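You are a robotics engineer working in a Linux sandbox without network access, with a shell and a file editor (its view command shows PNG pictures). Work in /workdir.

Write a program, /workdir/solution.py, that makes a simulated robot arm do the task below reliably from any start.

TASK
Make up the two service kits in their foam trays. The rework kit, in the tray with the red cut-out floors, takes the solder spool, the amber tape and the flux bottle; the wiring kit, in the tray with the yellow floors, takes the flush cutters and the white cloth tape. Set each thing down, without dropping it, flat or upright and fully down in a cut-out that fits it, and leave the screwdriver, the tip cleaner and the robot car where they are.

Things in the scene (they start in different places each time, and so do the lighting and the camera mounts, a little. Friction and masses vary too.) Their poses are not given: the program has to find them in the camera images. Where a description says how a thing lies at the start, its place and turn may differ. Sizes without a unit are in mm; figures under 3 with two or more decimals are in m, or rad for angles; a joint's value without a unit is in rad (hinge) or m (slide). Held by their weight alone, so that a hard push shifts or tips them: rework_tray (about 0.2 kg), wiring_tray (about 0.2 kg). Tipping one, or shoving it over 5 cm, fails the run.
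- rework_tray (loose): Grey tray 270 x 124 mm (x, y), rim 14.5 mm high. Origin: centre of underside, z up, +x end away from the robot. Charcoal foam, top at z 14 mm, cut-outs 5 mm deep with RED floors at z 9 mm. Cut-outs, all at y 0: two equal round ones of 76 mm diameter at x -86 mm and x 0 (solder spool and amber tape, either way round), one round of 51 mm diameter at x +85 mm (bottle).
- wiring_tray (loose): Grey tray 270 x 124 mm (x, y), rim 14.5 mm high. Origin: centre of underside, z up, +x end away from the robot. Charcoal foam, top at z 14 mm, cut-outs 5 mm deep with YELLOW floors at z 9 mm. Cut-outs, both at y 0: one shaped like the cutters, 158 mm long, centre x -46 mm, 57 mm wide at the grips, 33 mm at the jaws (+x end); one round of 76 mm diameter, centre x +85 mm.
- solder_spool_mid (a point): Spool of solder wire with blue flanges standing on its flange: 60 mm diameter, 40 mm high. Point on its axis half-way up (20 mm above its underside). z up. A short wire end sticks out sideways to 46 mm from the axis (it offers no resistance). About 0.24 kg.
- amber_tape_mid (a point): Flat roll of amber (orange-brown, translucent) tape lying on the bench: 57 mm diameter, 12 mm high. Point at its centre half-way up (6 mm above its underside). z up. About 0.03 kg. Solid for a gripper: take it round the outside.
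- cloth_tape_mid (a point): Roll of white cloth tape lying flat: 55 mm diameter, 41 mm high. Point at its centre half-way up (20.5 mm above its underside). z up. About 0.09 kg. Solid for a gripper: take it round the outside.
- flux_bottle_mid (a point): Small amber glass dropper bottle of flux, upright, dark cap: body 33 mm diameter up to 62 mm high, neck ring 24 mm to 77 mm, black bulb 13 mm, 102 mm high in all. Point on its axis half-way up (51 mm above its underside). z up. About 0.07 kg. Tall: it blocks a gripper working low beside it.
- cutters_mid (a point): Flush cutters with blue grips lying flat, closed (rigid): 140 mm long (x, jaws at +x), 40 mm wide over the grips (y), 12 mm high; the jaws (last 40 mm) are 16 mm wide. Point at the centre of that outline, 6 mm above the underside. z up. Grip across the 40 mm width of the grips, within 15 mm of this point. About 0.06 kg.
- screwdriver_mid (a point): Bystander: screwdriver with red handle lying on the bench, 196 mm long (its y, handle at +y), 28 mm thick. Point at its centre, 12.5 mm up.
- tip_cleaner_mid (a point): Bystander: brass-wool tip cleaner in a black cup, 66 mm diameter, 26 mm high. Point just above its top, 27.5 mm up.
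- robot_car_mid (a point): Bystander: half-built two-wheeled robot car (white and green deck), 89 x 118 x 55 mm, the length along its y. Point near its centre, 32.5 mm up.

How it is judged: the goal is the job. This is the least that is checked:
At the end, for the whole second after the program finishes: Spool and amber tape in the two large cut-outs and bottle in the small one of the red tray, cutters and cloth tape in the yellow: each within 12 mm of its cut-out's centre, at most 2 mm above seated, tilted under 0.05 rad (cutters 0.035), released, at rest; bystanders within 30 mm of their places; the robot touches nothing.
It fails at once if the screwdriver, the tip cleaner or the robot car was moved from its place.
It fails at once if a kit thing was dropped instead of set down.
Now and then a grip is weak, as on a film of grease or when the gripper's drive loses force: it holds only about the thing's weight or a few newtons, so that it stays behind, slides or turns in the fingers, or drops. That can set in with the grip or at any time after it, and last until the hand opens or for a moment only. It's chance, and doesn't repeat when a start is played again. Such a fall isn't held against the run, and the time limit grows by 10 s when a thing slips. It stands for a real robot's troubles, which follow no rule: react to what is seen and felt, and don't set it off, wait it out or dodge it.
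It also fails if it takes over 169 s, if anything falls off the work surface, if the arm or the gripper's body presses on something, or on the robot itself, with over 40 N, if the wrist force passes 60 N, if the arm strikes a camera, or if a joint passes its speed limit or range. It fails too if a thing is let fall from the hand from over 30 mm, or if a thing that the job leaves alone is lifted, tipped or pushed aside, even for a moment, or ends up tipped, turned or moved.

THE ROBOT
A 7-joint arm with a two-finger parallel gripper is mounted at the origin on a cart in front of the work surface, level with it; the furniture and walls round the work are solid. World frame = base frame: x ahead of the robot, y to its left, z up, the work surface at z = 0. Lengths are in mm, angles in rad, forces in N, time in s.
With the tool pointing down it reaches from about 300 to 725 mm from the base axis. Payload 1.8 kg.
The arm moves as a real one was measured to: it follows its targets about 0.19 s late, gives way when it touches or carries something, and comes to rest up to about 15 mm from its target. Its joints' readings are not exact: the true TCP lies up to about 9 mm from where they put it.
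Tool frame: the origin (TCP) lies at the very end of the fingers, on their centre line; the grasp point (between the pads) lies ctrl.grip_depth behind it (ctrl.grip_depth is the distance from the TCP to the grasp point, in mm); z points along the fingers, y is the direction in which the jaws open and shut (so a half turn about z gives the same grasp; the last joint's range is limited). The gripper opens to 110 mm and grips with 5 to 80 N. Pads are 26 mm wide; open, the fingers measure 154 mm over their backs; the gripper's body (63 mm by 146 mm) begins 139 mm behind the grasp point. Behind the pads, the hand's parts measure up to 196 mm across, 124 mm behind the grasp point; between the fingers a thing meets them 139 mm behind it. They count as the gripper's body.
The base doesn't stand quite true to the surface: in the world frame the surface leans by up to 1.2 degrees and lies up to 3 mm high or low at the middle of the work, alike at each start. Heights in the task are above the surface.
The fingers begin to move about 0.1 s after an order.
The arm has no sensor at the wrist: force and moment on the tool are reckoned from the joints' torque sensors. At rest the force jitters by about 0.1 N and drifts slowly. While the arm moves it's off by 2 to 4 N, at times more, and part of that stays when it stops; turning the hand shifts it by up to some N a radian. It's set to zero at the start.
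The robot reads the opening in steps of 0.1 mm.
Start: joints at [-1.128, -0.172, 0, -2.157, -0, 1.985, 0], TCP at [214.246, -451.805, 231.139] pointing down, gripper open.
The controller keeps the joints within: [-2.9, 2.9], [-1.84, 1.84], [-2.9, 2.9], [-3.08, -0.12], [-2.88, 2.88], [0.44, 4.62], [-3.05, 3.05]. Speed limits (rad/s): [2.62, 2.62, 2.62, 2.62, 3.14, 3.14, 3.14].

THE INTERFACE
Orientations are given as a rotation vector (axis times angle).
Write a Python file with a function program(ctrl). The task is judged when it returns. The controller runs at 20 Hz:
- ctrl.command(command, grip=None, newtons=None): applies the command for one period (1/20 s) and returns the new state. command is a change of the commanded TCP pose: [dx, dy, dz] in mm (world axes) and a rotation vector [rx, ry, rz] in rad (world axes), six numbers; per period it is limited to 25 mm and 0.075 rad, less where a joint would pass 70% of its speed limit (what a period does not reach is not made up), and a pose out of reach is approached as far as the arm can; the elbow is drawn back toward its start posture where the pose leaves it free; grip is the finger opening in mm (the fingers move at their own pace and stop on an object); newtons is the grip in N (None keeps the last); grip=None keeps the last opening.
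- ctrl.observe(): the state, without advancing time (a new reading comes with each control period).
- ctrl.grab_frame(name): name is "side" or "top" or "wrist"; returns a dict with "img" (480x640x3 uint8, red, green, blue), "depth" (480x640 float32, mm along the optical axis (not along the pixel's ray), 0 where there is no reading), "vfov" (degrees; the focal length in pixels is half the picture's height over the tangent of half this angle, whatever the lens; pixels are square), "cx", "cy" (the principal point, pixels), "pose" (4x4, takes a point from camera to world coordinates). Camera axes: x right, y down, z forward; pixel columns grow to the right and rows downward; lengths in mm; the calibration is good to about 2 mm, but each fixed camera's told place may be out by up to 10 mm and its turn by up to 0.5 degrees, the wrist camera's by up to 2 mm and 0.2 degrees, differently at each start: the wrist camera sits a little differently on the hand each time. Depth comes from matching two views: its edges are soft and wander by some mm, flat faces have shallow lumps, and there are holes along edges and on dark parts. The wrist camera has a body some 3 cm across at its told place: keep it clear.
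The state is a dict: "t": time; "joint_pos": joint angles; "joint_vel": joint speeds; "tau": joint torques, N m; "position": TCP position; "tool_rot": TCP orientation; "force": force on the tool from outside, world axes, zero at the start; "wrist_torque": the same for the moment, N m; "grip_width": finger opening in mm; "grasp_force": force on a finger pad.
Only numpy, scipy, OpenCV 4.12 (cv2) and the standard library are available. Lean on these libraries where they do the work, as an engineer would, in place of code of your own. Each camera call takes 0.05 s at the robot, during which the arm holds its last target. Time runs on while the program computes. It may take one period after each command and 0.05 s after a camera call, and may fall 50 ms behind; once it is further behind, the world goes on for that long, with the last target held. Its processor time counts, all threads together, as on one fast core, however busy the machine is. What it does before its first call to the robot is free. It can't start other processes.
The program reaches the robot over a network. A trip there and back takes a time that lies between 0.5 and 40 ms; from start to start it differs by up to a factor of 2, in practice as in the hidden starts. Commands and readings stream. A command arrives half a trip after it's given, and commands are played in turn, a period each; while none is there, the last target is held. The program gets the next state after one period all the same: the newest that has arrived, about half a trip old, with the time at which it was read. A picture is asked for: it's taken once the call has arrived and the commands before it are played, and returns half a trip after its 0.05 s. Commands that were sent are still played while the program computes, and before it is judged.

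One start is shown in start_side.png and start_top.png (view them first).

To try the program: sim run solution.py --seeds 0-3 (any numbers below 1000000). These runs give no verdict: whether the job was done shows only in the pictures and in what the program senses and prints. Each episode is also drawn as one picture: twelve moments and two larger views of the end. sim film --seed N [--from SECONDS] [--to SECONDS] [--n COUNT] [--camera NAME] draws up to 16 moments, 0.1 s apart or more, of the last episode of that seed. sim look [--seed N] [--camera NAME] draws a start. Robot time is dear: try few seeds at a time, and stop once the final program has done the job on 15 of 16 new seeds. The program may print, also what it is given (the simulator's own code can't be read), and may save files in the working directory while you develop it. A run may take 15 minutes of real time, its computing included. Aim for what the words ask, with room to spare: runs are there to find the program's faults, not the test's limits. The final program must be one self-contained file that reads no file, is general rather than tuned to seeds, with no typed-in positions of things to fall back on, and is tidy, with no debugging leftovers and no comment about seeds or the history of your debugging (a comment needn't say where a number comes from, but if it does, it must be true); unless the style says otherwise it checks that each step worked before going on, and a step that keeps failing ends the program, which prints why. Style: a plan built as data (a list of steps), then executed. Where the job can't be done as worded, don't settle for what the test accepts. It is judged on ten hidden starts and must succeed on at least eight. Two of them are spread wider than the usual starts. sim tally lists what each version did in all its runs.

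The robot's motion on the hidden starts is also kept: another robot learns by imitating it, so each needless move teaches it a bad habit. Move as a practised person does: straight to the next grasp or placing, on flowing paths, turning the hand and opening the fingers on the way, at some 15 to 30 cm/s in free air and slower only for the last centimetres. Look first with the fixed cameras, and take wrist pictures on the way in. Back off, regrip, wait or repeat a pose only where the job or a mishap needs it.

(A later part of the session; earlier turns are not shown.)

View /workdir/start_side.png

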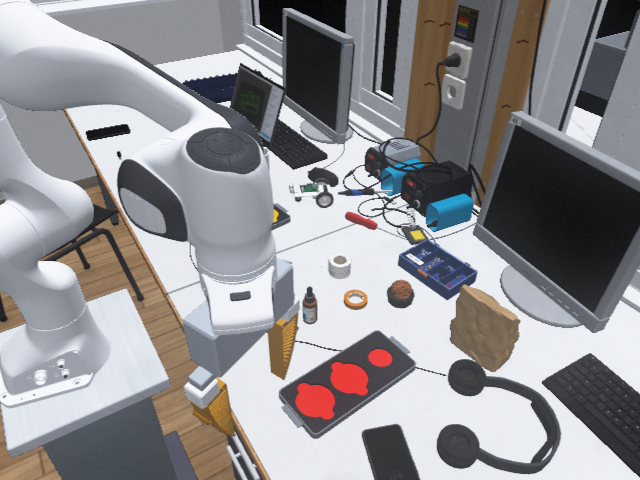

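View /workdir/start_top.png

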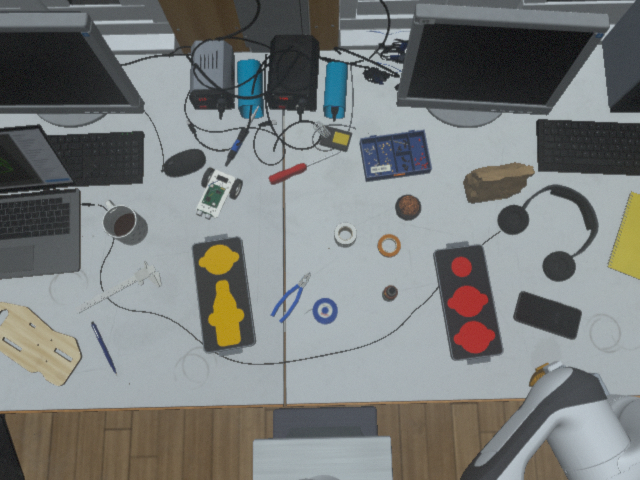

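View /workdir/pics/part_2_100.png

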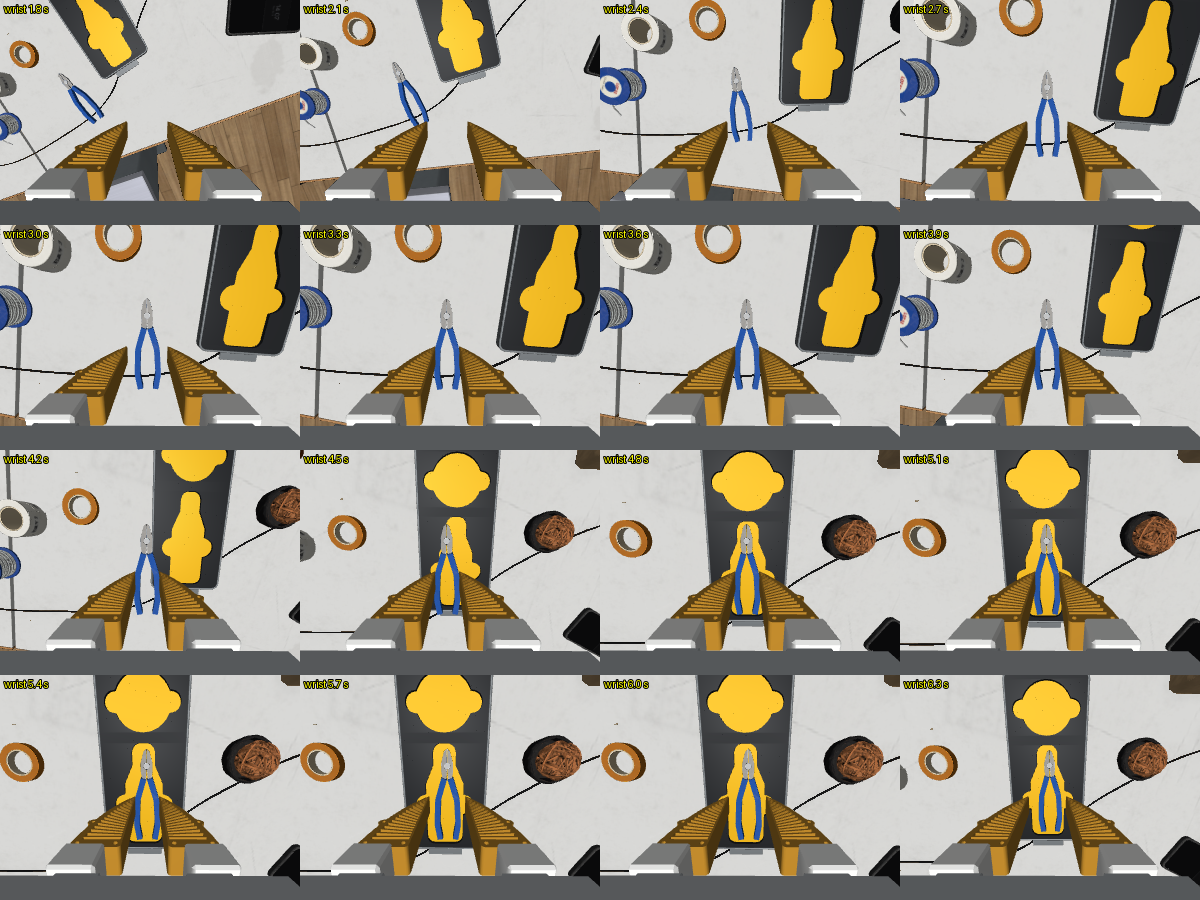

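```bash
cd /workdir && cat > ends.py <<'E'
import cv2,numpy as np,re
cv2.imwrite('v.png',np.vstack([cv2.imread(p)[675:] for p in re.findall(r'picture: (\S+)',open('o.txt').read())]))
E
md5sum solution.py; sim run solution.py --seeds 200-203 | tee o.txt; python3 ends.py
```

View /workdir/v.png

```text
5e28f31a702b3209d52f7261300834e5  solution.py
seed 200: ran (36.54 s, 0.33 s of it while the program computed)
  peaks (forces smoothed over 0.04 s; joint_speed as a share of its limit): {'wrist_N': 4.55, 'joint_speed': 0.5}
  printed:
    7.1 s: cutters seated, 1.2 mm off centre.
    13.5 s: flux bottle seated, 0.9 mm off centre.
    16.6 s: the grip on the cloth tape is weak; trying again.
    21.9 s: cloth tape seated, 0.6 mm off centre.
    28.6 s: solder spool seated, 0.4 mm off centre.
    34.3 s: amber tape seated, 2.0 mm off centre.
    Both kits are made up.
seed 201: ran (32.03 s, 0.46 s of it while the program computed)
  peaks (forces smoothed over 0.04 s; joint_speed as a share of its limit): {'wrist_N': 5.33, 'joint_speed': 0.51}
  printed:
    6.9 s: cutters seated, 1.0 mm off centre.
    13.0 s: cloth tape seated, 0.6 mm off centre.
    19.1 s: solder spool seated, 1.1 mm off centre.
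    24.0 s: amber tape seated, 0.5 mm off centre.
    29.5 s: flux bottle seated, 0.1 mm off centre.
    Both kits are made up.
seed 202: ran (35.83 s, 0.51 s of it while the program computed)
  peaks (forces smoothed over 0.04 s; joint_speed as a share of its limit): {'wrist_N': 4.91, 'joint_speed': 0.33}
  printed:
    7.9 s: flux bottle seated, 0.3 mm off centre.
    14.2 s: solder spool seated, 0.4 mm off centre.
    20.4 s: cloth tape seated, 1.2 mm off centre.
    23.2 s: the grip on the amber tape is weak; trying again.
    27.9 s: amber tape seated, 0.6 mm off centre.
    33.6 s: cutters seated, 0.4 mm off centre.
    Both kits are made up.
seed 203: ran (32.26 s, 0.26 s of it while the program computed)
  peaks (forces smoothed over 0.04 s; joint_speed as a share of its limit): {'wrist_N': 4.85, 'joint_speed': 0.33}
  printed:
    6.8 s: amber tape seated, 0.7 mm off centre.
    11.8 s: solder spool seated, 0.9 mm off centre.
    17.5 s: cloth tape seated, 0.3 mm off centre.
    23.4 s: flux bottle seated, 1.6 mm off centre.
    30.0 s: cutters seated, 2.2 mm off centre.
    Both kits are made up.
seed 200 drawn, picture: /workdir/pics/film_54_200.png
seed 201 drawn, picture: /workdir/pics/film_54_201.png
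seed 202 drawn, picture: /workdir/pics/film_54_202.png
seed 203 drawn, picture: /workdir/pics/film_54_203.png
4 run
```

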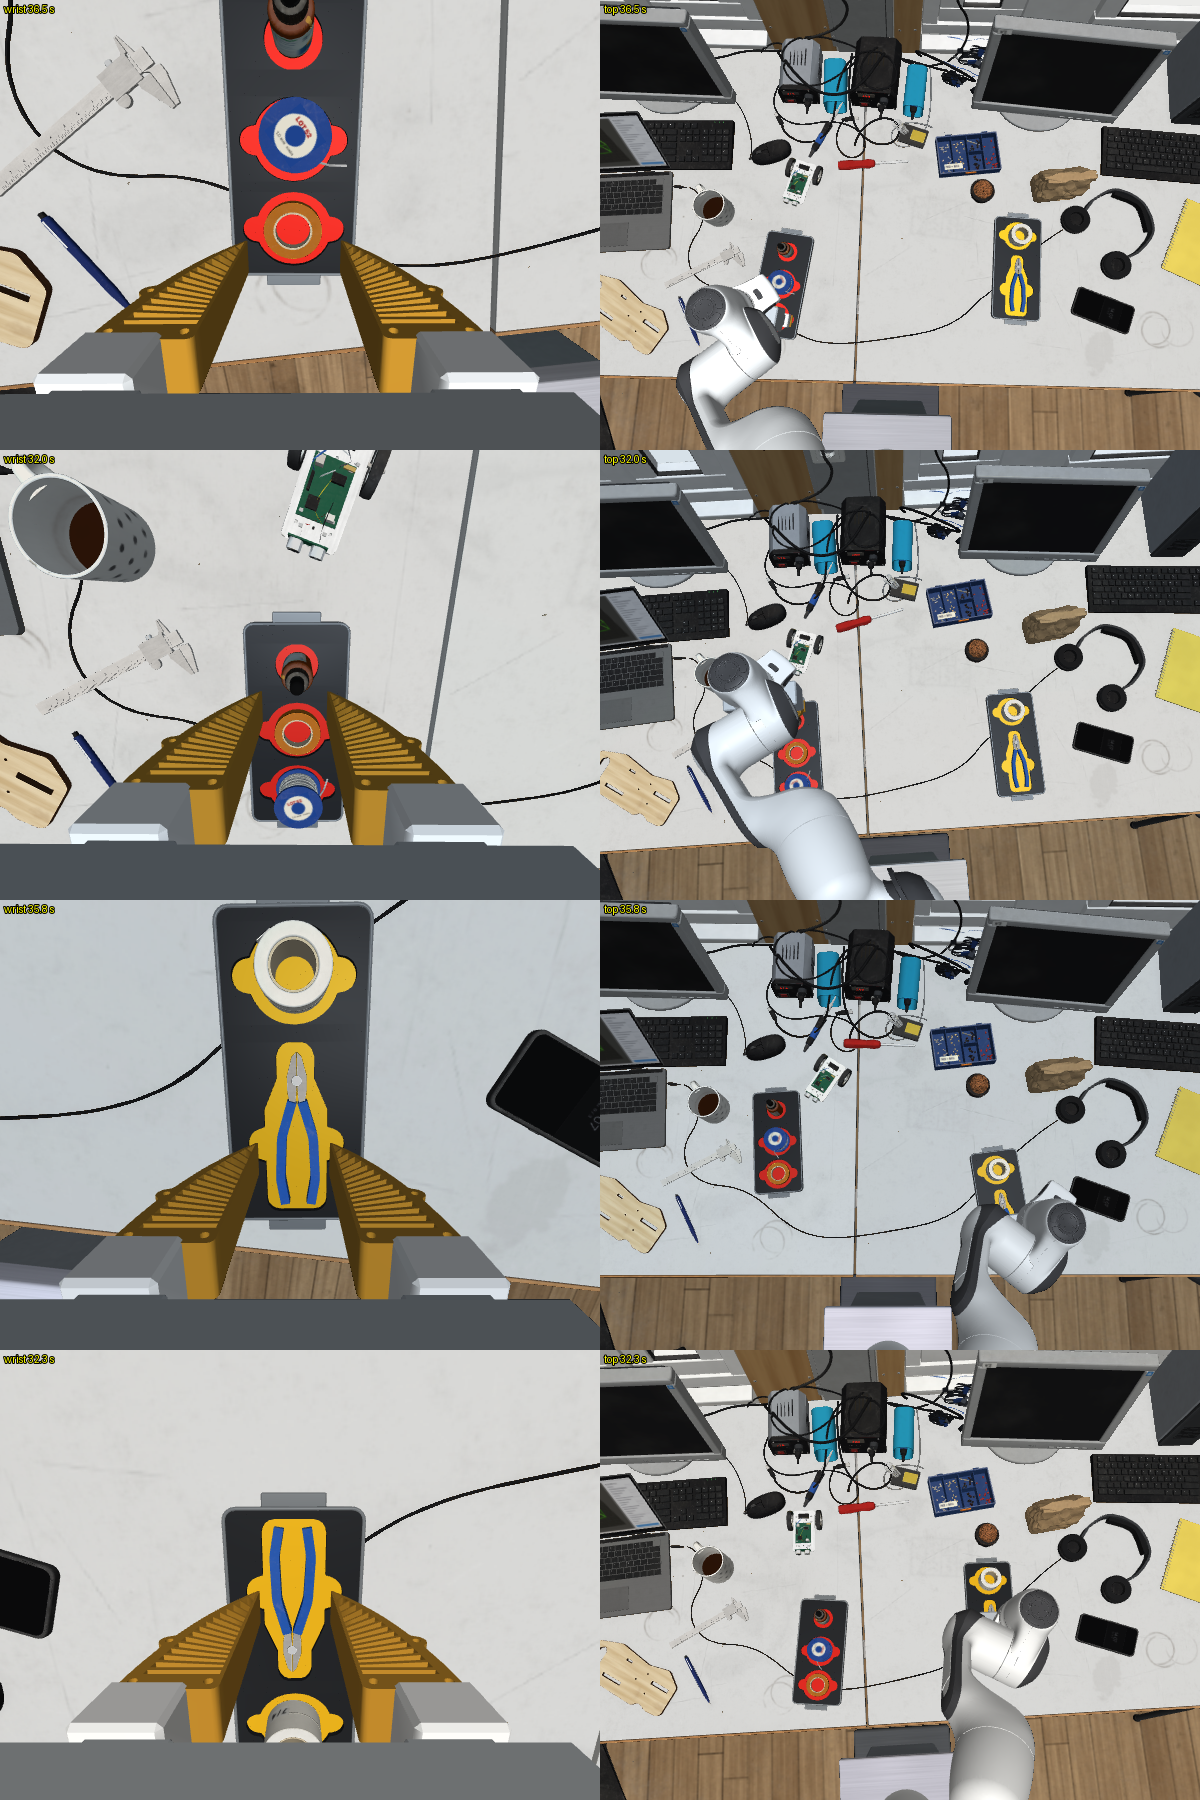

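```bash
cd /workdir && sim run solution.py --seeds 204-207 | tee o.txt; python3 ends.py
```

View /workdir/v.png

```text
seed 204: ran (33.72 s, 0.48 s of it while the program computed)
  peaks (forces smoothed over 0.04 s; joint_speed as a share of its limit): {'wrist_N': 4.56, 'joint_speed': 0.52}
  printed:
    6.8 s: cloth tape seated, 0.4 mm off centre.
    13.7 s: flux bottle seated, 1.8 mm off centre.
    20.0 s: cutters seated, 1.4 mm off centre.
    26.2 s: solder spool seated, 0.6 mm off centre.
    31.4 s: amber tape seated, 0.6 mm off centre.
    Both kits are made up.
seed 205: ran (31.99 s, 0.35 s of it while the program computed)
  peaks (forces smoothed over 0.04 s; joint_speed as a share of its limit): {'wrist_N': 4.65, 'joint_speed': 0.33}
  printed:
    6.0 s: cutters seated, 1.6 mm off centre.
    11.6 s: amber tape seated, 0.5 mm off centre.
    17.6 s: cloth tape seated, 0.7 mm off centre.
    24.0 s: flux bottle seated, 1.2 mm off centre.
    29.7 s: solder spool seated, 0.7 mm off centre.
    Both kits are made up.
seed 206: ran (32.81 s, 0.48 s of it while the program computed)
  peaks (forces smoothed over 0.04 s; joint_speed as a share of its limit): {'wrist_N': 4.73, 'joint_speed': 0.3}
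  printed:
    6.8 s: solder spool seated, 2.0 mm off centre.
    12.8 s: flux bottle seated, 1.4 mm off centre.
    19.5 s: amber tape seated, 1.2 mm off centre.
    25.1 s: cloth tape seated, 1.5 mm off centre.
    30.6 s: cutters seated, 1.0 mm off centre.
    Both kits are made up.
seed 207: ran (34.51 s, 0.65 s of it while the program computed)
  peaks (forces smoothed over 0.04 s; joint_speed as a share of its limit): {'wrist_N': 4.58, 'joint_speed': 0.5}
  printed:
    8.1 s: cutters seated, 3.7 mm off centre.
    14.2 s: solder spool seated, 3.8 mm off centre.
    20.0 s: flux bottle seated, 0.3 mm off centre.
    26.1 s: amber tape seated, 1.2 mm off centre.
    32.3 s: cloth tape seated, 0.4 mm off centre.
    Both kits are made up.
seed 204 drawn, picture: /workdir/pics/film_58_204.png
seed 205 drawn, picture: /workdir/pics/film_58_205.png
seed 206 drawn, picture: /workdir/pics/film_58_206.png
seed 207 drawn, picture: /workdir/pics/film_58_207.png
4 run
```

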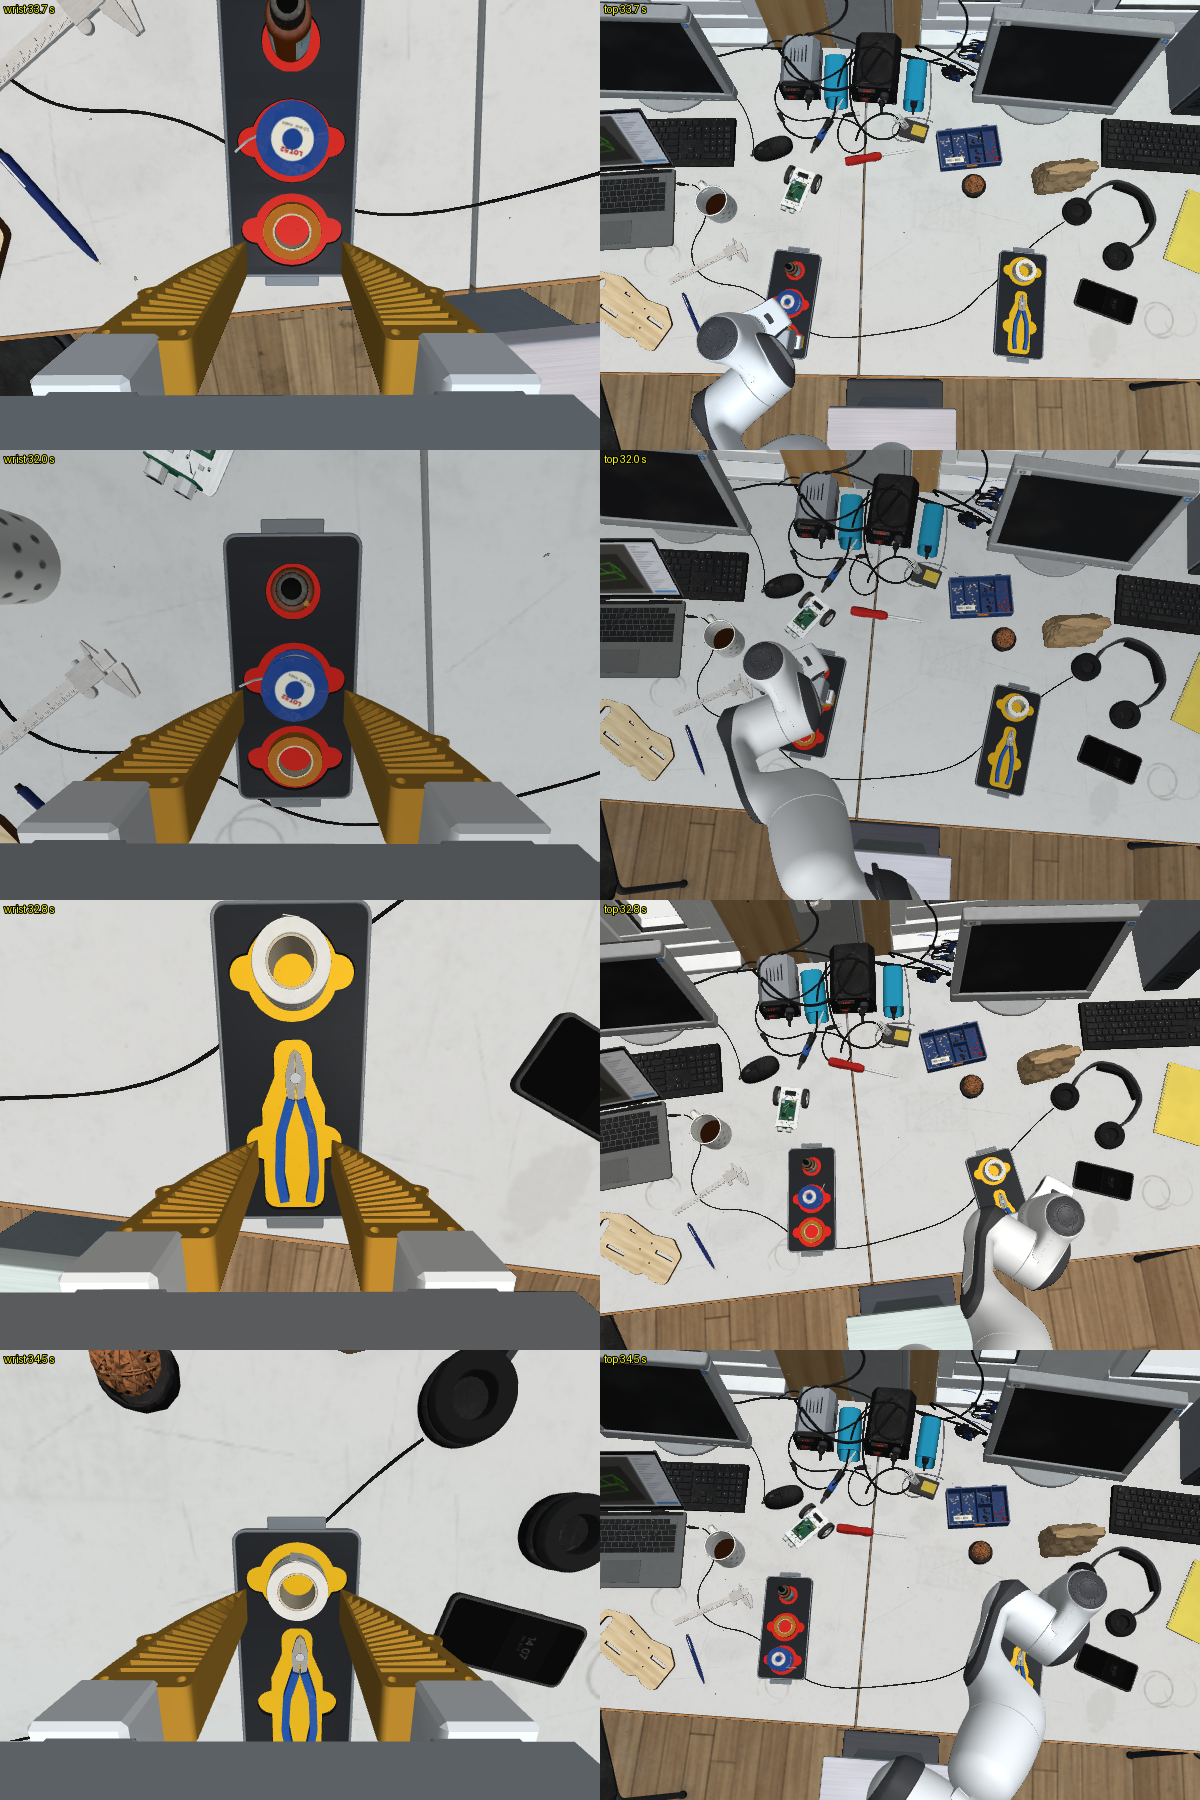

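```bash
cd /workdir && sim run solution.py --seeds 208-211 | tee o.txt; python3 ends.py
```

View /workdir/v.png

```text
seed 208: ran (37.43 s, 0.68 s of it while the program computed)
  peaks (forces smoothed over 0.04 s; joint_speed as a share of its limit): {'wrist_N': 4.6, 'joint_speed': 0.25}
  printed:
    7.1 s: solder spool seated, 1.0 mm off centre.
    13.2 s: cutters seated, 2.1 mm off centre.
    19.6 s: flux bottle seated, 1.9 mm off centre.
    23.1 s: the grip on the cloth tape is weak; trying again.
    28.9 s: cloth tape seated, 0.8 mm off centre.
    35.2 s: amber tape seated, 0.4 mm off centre.
    Both kits are made up.
seed 209: ran (33.68 s, 0.28 s of it while the program computed)
  peaks (forces smoothed over 0.04 s; joint_speed as a share of its limit): {'wrist_N': 4.5, 'joint_speed': 0.48}
  printed:
    6.3 s: flux bottle seated, 1.2 mm off centre.
    12.6 s: solder spool seated, 1.8 mm off centre.
    19.8 s: cutters seated, 1.1 mm off centre.
    25.5 s: cloth tape seated, 1.6 mm off centre.
    31.4 s: amber tape seated, 0.7 mm off centre.
    Both kits are made up.
seed 210: ran (38.57 s, 0.78 s of it while the program computed)
  peaks (forces smoothed over 0.04 s; joint_speed as a share of its limit): {'wrist_N': 4.41, 'joint_speed': 0.37}
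  printed:
    6.1 s: the grip on the cutters is weak; trying again.
    12.2 s: cutters seated, 3.5 mm off centre.
    18.6 s: flux bottle seated, 1.5 mm off centre.
    24.9 s: cloth tape seated, 1.3 mm off centre.
    30.9 s: solder spool seated, 2.4 mm off centre.
    36.3 s: amber tape seated, 1.3 mm off centre.
    Both kits are made up.
seed 211: ran (34.04 s, 0.54 s of it while the program computed)
  peaks (forces smoothed over 0.04 s; joint_speed as a share of its limit): {'wrist_N': 4.66, 'joint_speed': 0.34}
  printed:
    8.0 s: flux bottle seated, 0.5 mm off centre.
    14.3 s: cutters seated, 2.1 mm off centre.
    20.0 s: amber tape seated, 0.3 mm off centre.
    25.7 s: cloth tape seated, 0.7 mm off centre.
    31.8 s: solder spool seated, 1.2 mm off centre.
    Both kits are made up.
seed 208 drawn, picture: /workdir/pics/film_62_208.png
seed 209 drawn, picture: /workdir/pics/film_62_209.png
seed 210 drawn, picture: /workdir/pics/film_62_210.png
seed 211 drawn, picture: /workdir/pics/film_62_211.png
4 run
```

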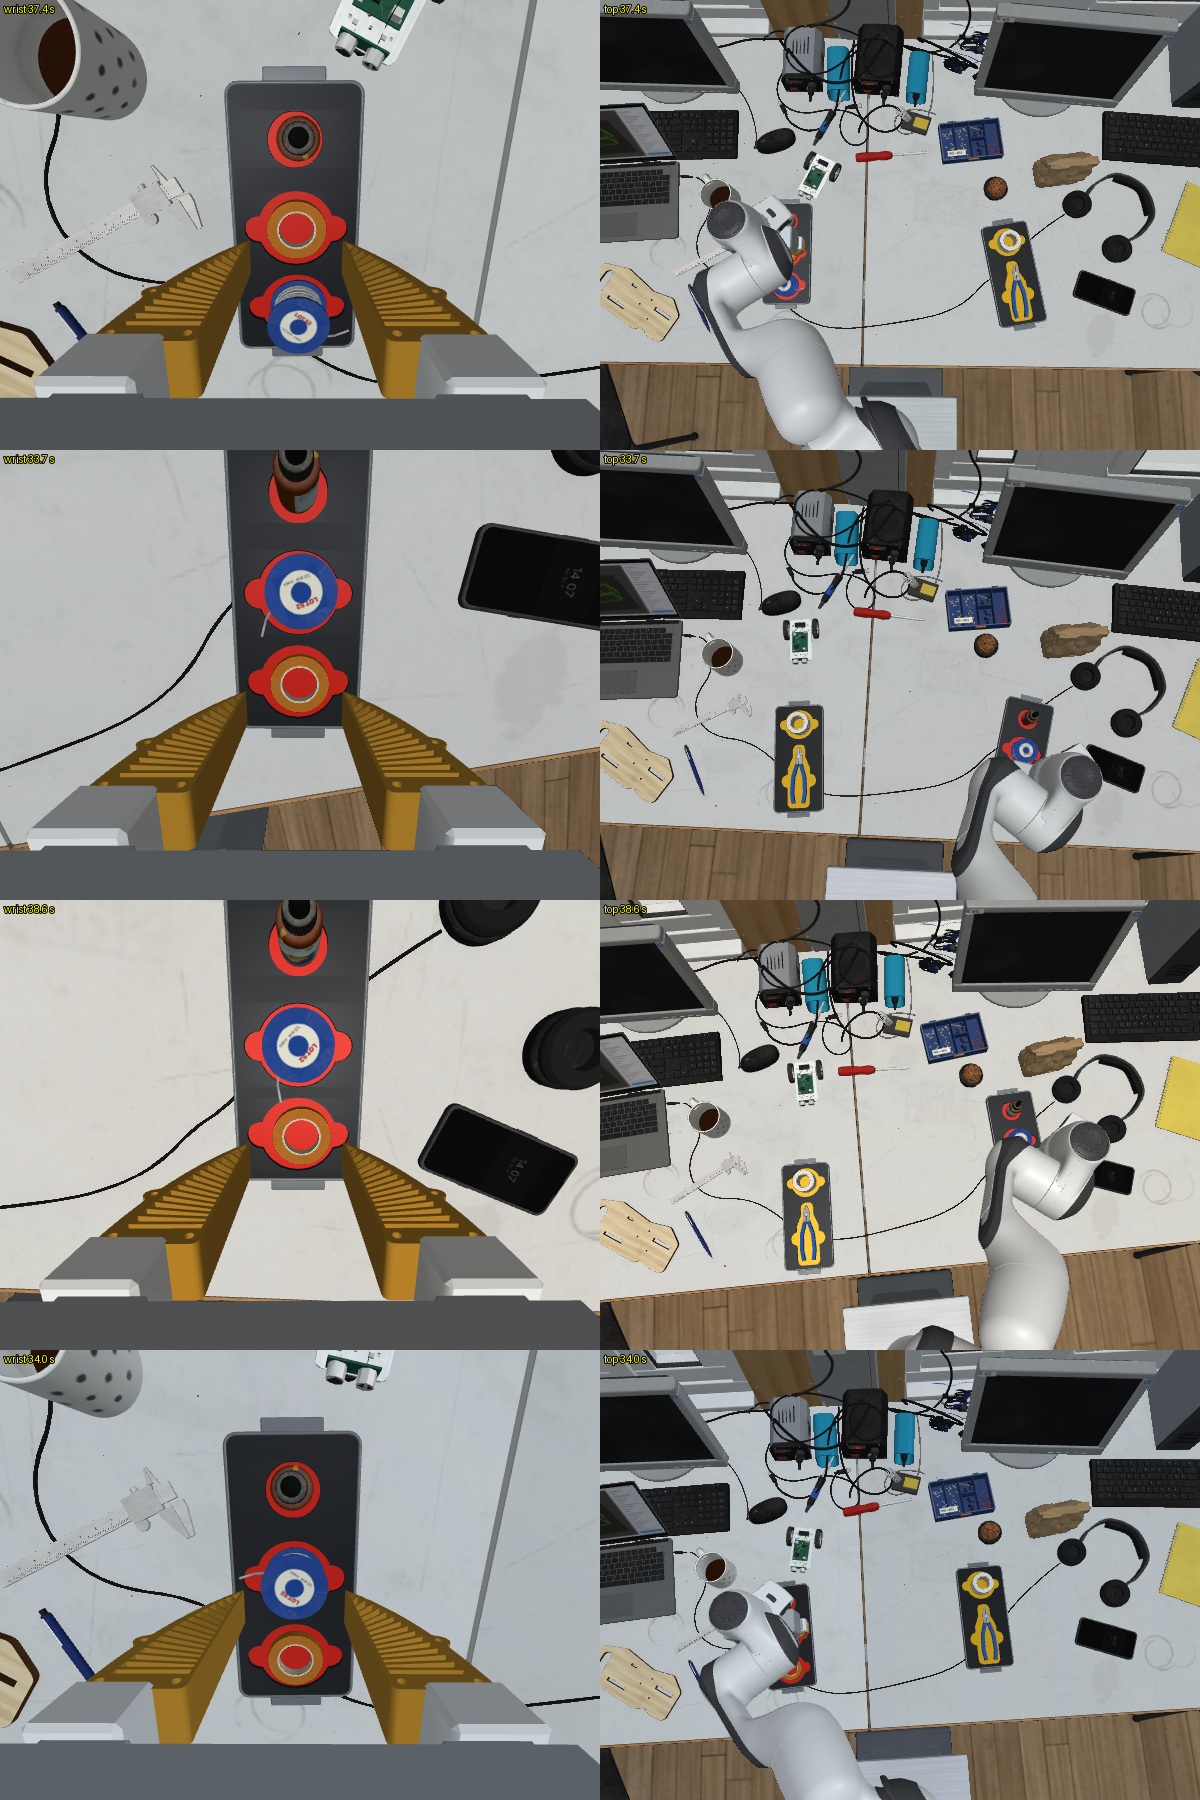

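```bash
cd /workdir && sim run solution.py --seeds 212-215 | tee o.txt; python3 ends.py; sim tally; md5sum solution.py; awk 'length>120' solution.py; grep -nE '\blog\(|_rec|seed|open\(' solution.py
```

View /workdir/v.png

```text
seed 212: ran (34.19 s, 0.53 s of it while the program computed)
  peaks (forces smoothed over 0.04 s; joint_speed as a share of its limit): {'wrist_N': 3.73, 'joint_speed': 0.5}
  printed:
    6.0 s: solder spool seated, 0.7 mm off centre.
    11.8 s: cloth tape seated, 0.9 mm off centre.
    15.1 s: the grip on the flux bottle is weak; trying again.
    20.1 s: flux bottle seated, 3.0 mm off centre.
    26.2 s: amber tape seated, 0.8 mm off centre.
    32.0 s: cutters seated, 1.8 mm off centre.
    Both kits are made up.
seed 213: ran (33.12 s, 0.52 s of it while the program computed)
  peaks (forces smoothed over 0.04 s; joint_speed as a share of its limit): {'wrist_N': 4.02, 'joint_speed': 0.53}
  printed:
    6.8 s: solder spool seated, 2.4 mm off centre.
    13.0 s: flux bottle seated, 0.8 mm off centre.
    18.8 s: cloth tape seated, 0.7 mm off centre.
    23.7 s: cutters seated, 0.3 mm off centre.
    26.2 s: the grip on the amber tape is weak; trying again.
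    30.9 s: amber tape seated, 0.7 mm off centre.
    Both kits are made up.
seed 214: ran (37.24 s, 0.34 s of it while the program computed)
  peaks (forces smoothed over 0.04 s; joint_speed as a share of its limit): {'wrist_N': 4.09, 'joint_speed': 0.24}
  printed:
    7.5 s: flux bottle seated, 1.1 mm off centre.
    13.8 s: cloth tape seated, 0.8 mm off centre.
    17.0 s: the grip on the solder spool is weak; trying again.
    21.7 s: solder spool seated, 1.6 mm off centre.
    24.8 s: the grip on the amber tape is weak; trying again.
    29.2 s: amber tape seated, 1.2 mm off centre.
    35.0 s: cutters seated, 1.7 mm off centre.
    Both kits are made up.
seed 215: ran (36.08 s, 0.55 s of it while the program computed)
  peaks (forces smoothed over 0.04 s; joint_speed as a share of its limit): {'wrist_N': 4.27, 'joint_speed': 0.47}
  printed:
    4.0 s: the grip on the cloth tape is weak; trying again.
    8.2 s: cloth tape seated, 0.9 mm off centre.
    14.6 s: flux bottle seated, 1.4 mm off centre.
    21.7 s: solder spool seated, 0.6 mm off centre.
    27.9 s: cutters seated, 1.1 mm off centre.
    33.8 s: amber tape seated, 1.2 mm off centre.
    Both kits are made up.
seed 212 drawn, picture: /workdir/pics/film_66_212.png
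seed 213 drawn, picture: /workdir/pics/film_66_213.png
seed 214 drawn, picture: /workdir/pics/film_66_214.png
seed 215 drawn, picture: /workdir/pics/film_66_215.png
4 run
versions 1-1: 12 runs
version 2, probe.py: 1 runs, on seeds 0; peak wrist force 2 N, highest fall 0 mm, largest shift of a thing to be left alone 0 mm
version 3, dev.py: 1 runs, on seeds 0; peak wrist force 3 N, highest fall 0 mm, largest shift of a thing to be left alone 0 mm
version 4, dev.py: 1 runs, on seeds 0; peak wrist force 27 N, highest fall 15 mm, largest shift of a thing to be left alone 0 mm
version 5, dev.py: 2 runs, on seeds 0-1; peak wrist force 10 N, highest fall 0 mm, largest shift of a thing to be left alone 0 mm
version 6, dev.py: 4 runs, on seeds 2-5; peak wrist force 13 N, highest fall 0 mm, largest shift of a thing to be left alone 0 mm
version 7, dev.py: 6 runs, on seeds 6-11; peak wrist force 5 N, highest fall 0 mm, largest shift of a thing to be left alone 0 mm
version 8, devdrop.py: 3 runs, on seeds 12-14; peak wrist force 10 N, highest fall 102 mm, largest shift of a thing to be left alone 0 mm
version 9, devdrop.py: 3 runs, on seeds 15-17; peak wrist force 16 N, highest fall 49 mm, largest shift of a thing to be left alone 0 mm
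version 10, devturn.py: 3 runs, on seeds 18-20; peak wrist force 6 N, highest fall 0 mm, largest shift of a thing to be left alone 0 mm
version 11, solution.py: 12 runs, on seeds 100-111; peak wrist force 11 N, highest fall 1 mm, largest shift of a thing to be left alone 0 mm
version 12, dev.py: 1 runs, on seeds 110; peak wrist force 11 N, highest fall 0 mm, largest shift of a thing to be left alone 0 mm
version 13, solution.py as it stands: 17 runs, on seeds 110,200-215; peak wrist force 5 N, highest fall 0 mm, largest shift of a thing to be left alone 0 mm
5e28f31a702b3209d52f7261300834e5  solution.py
```

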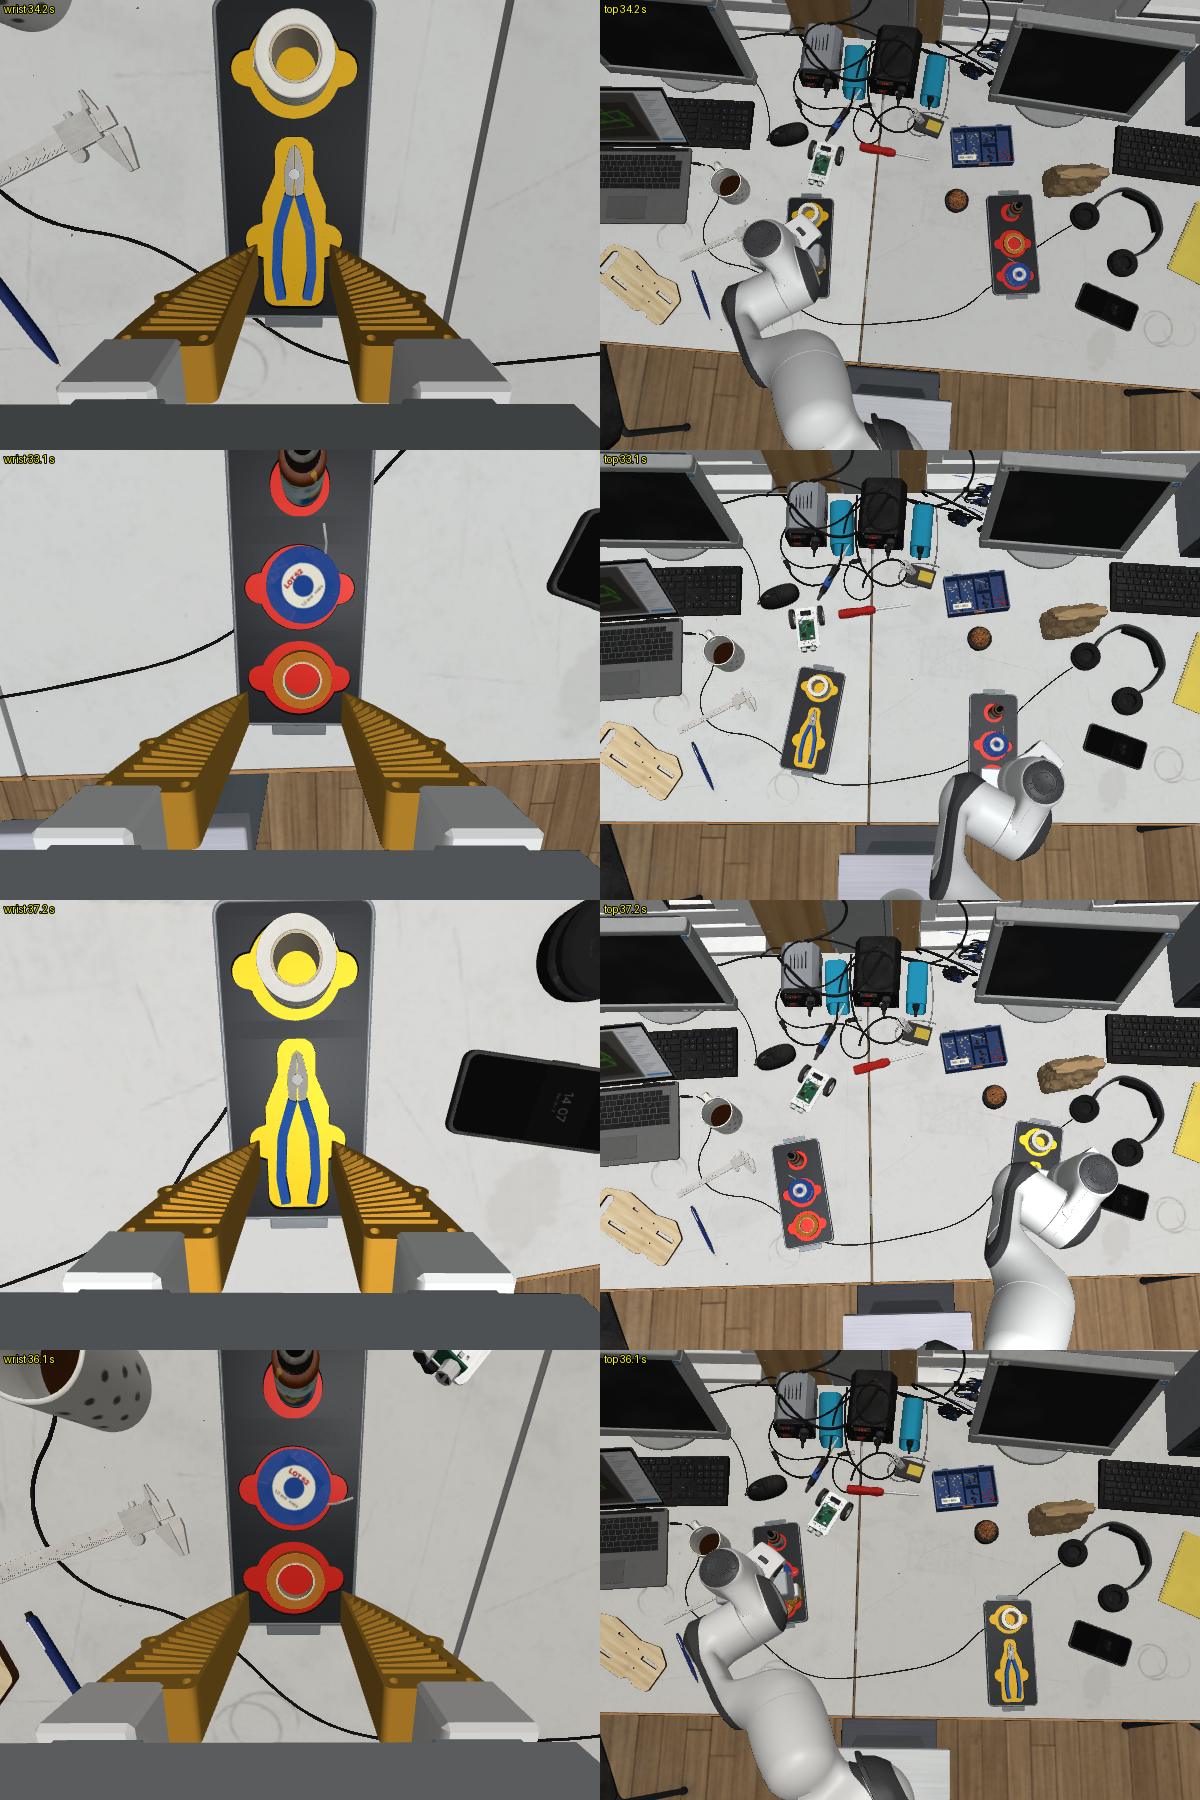

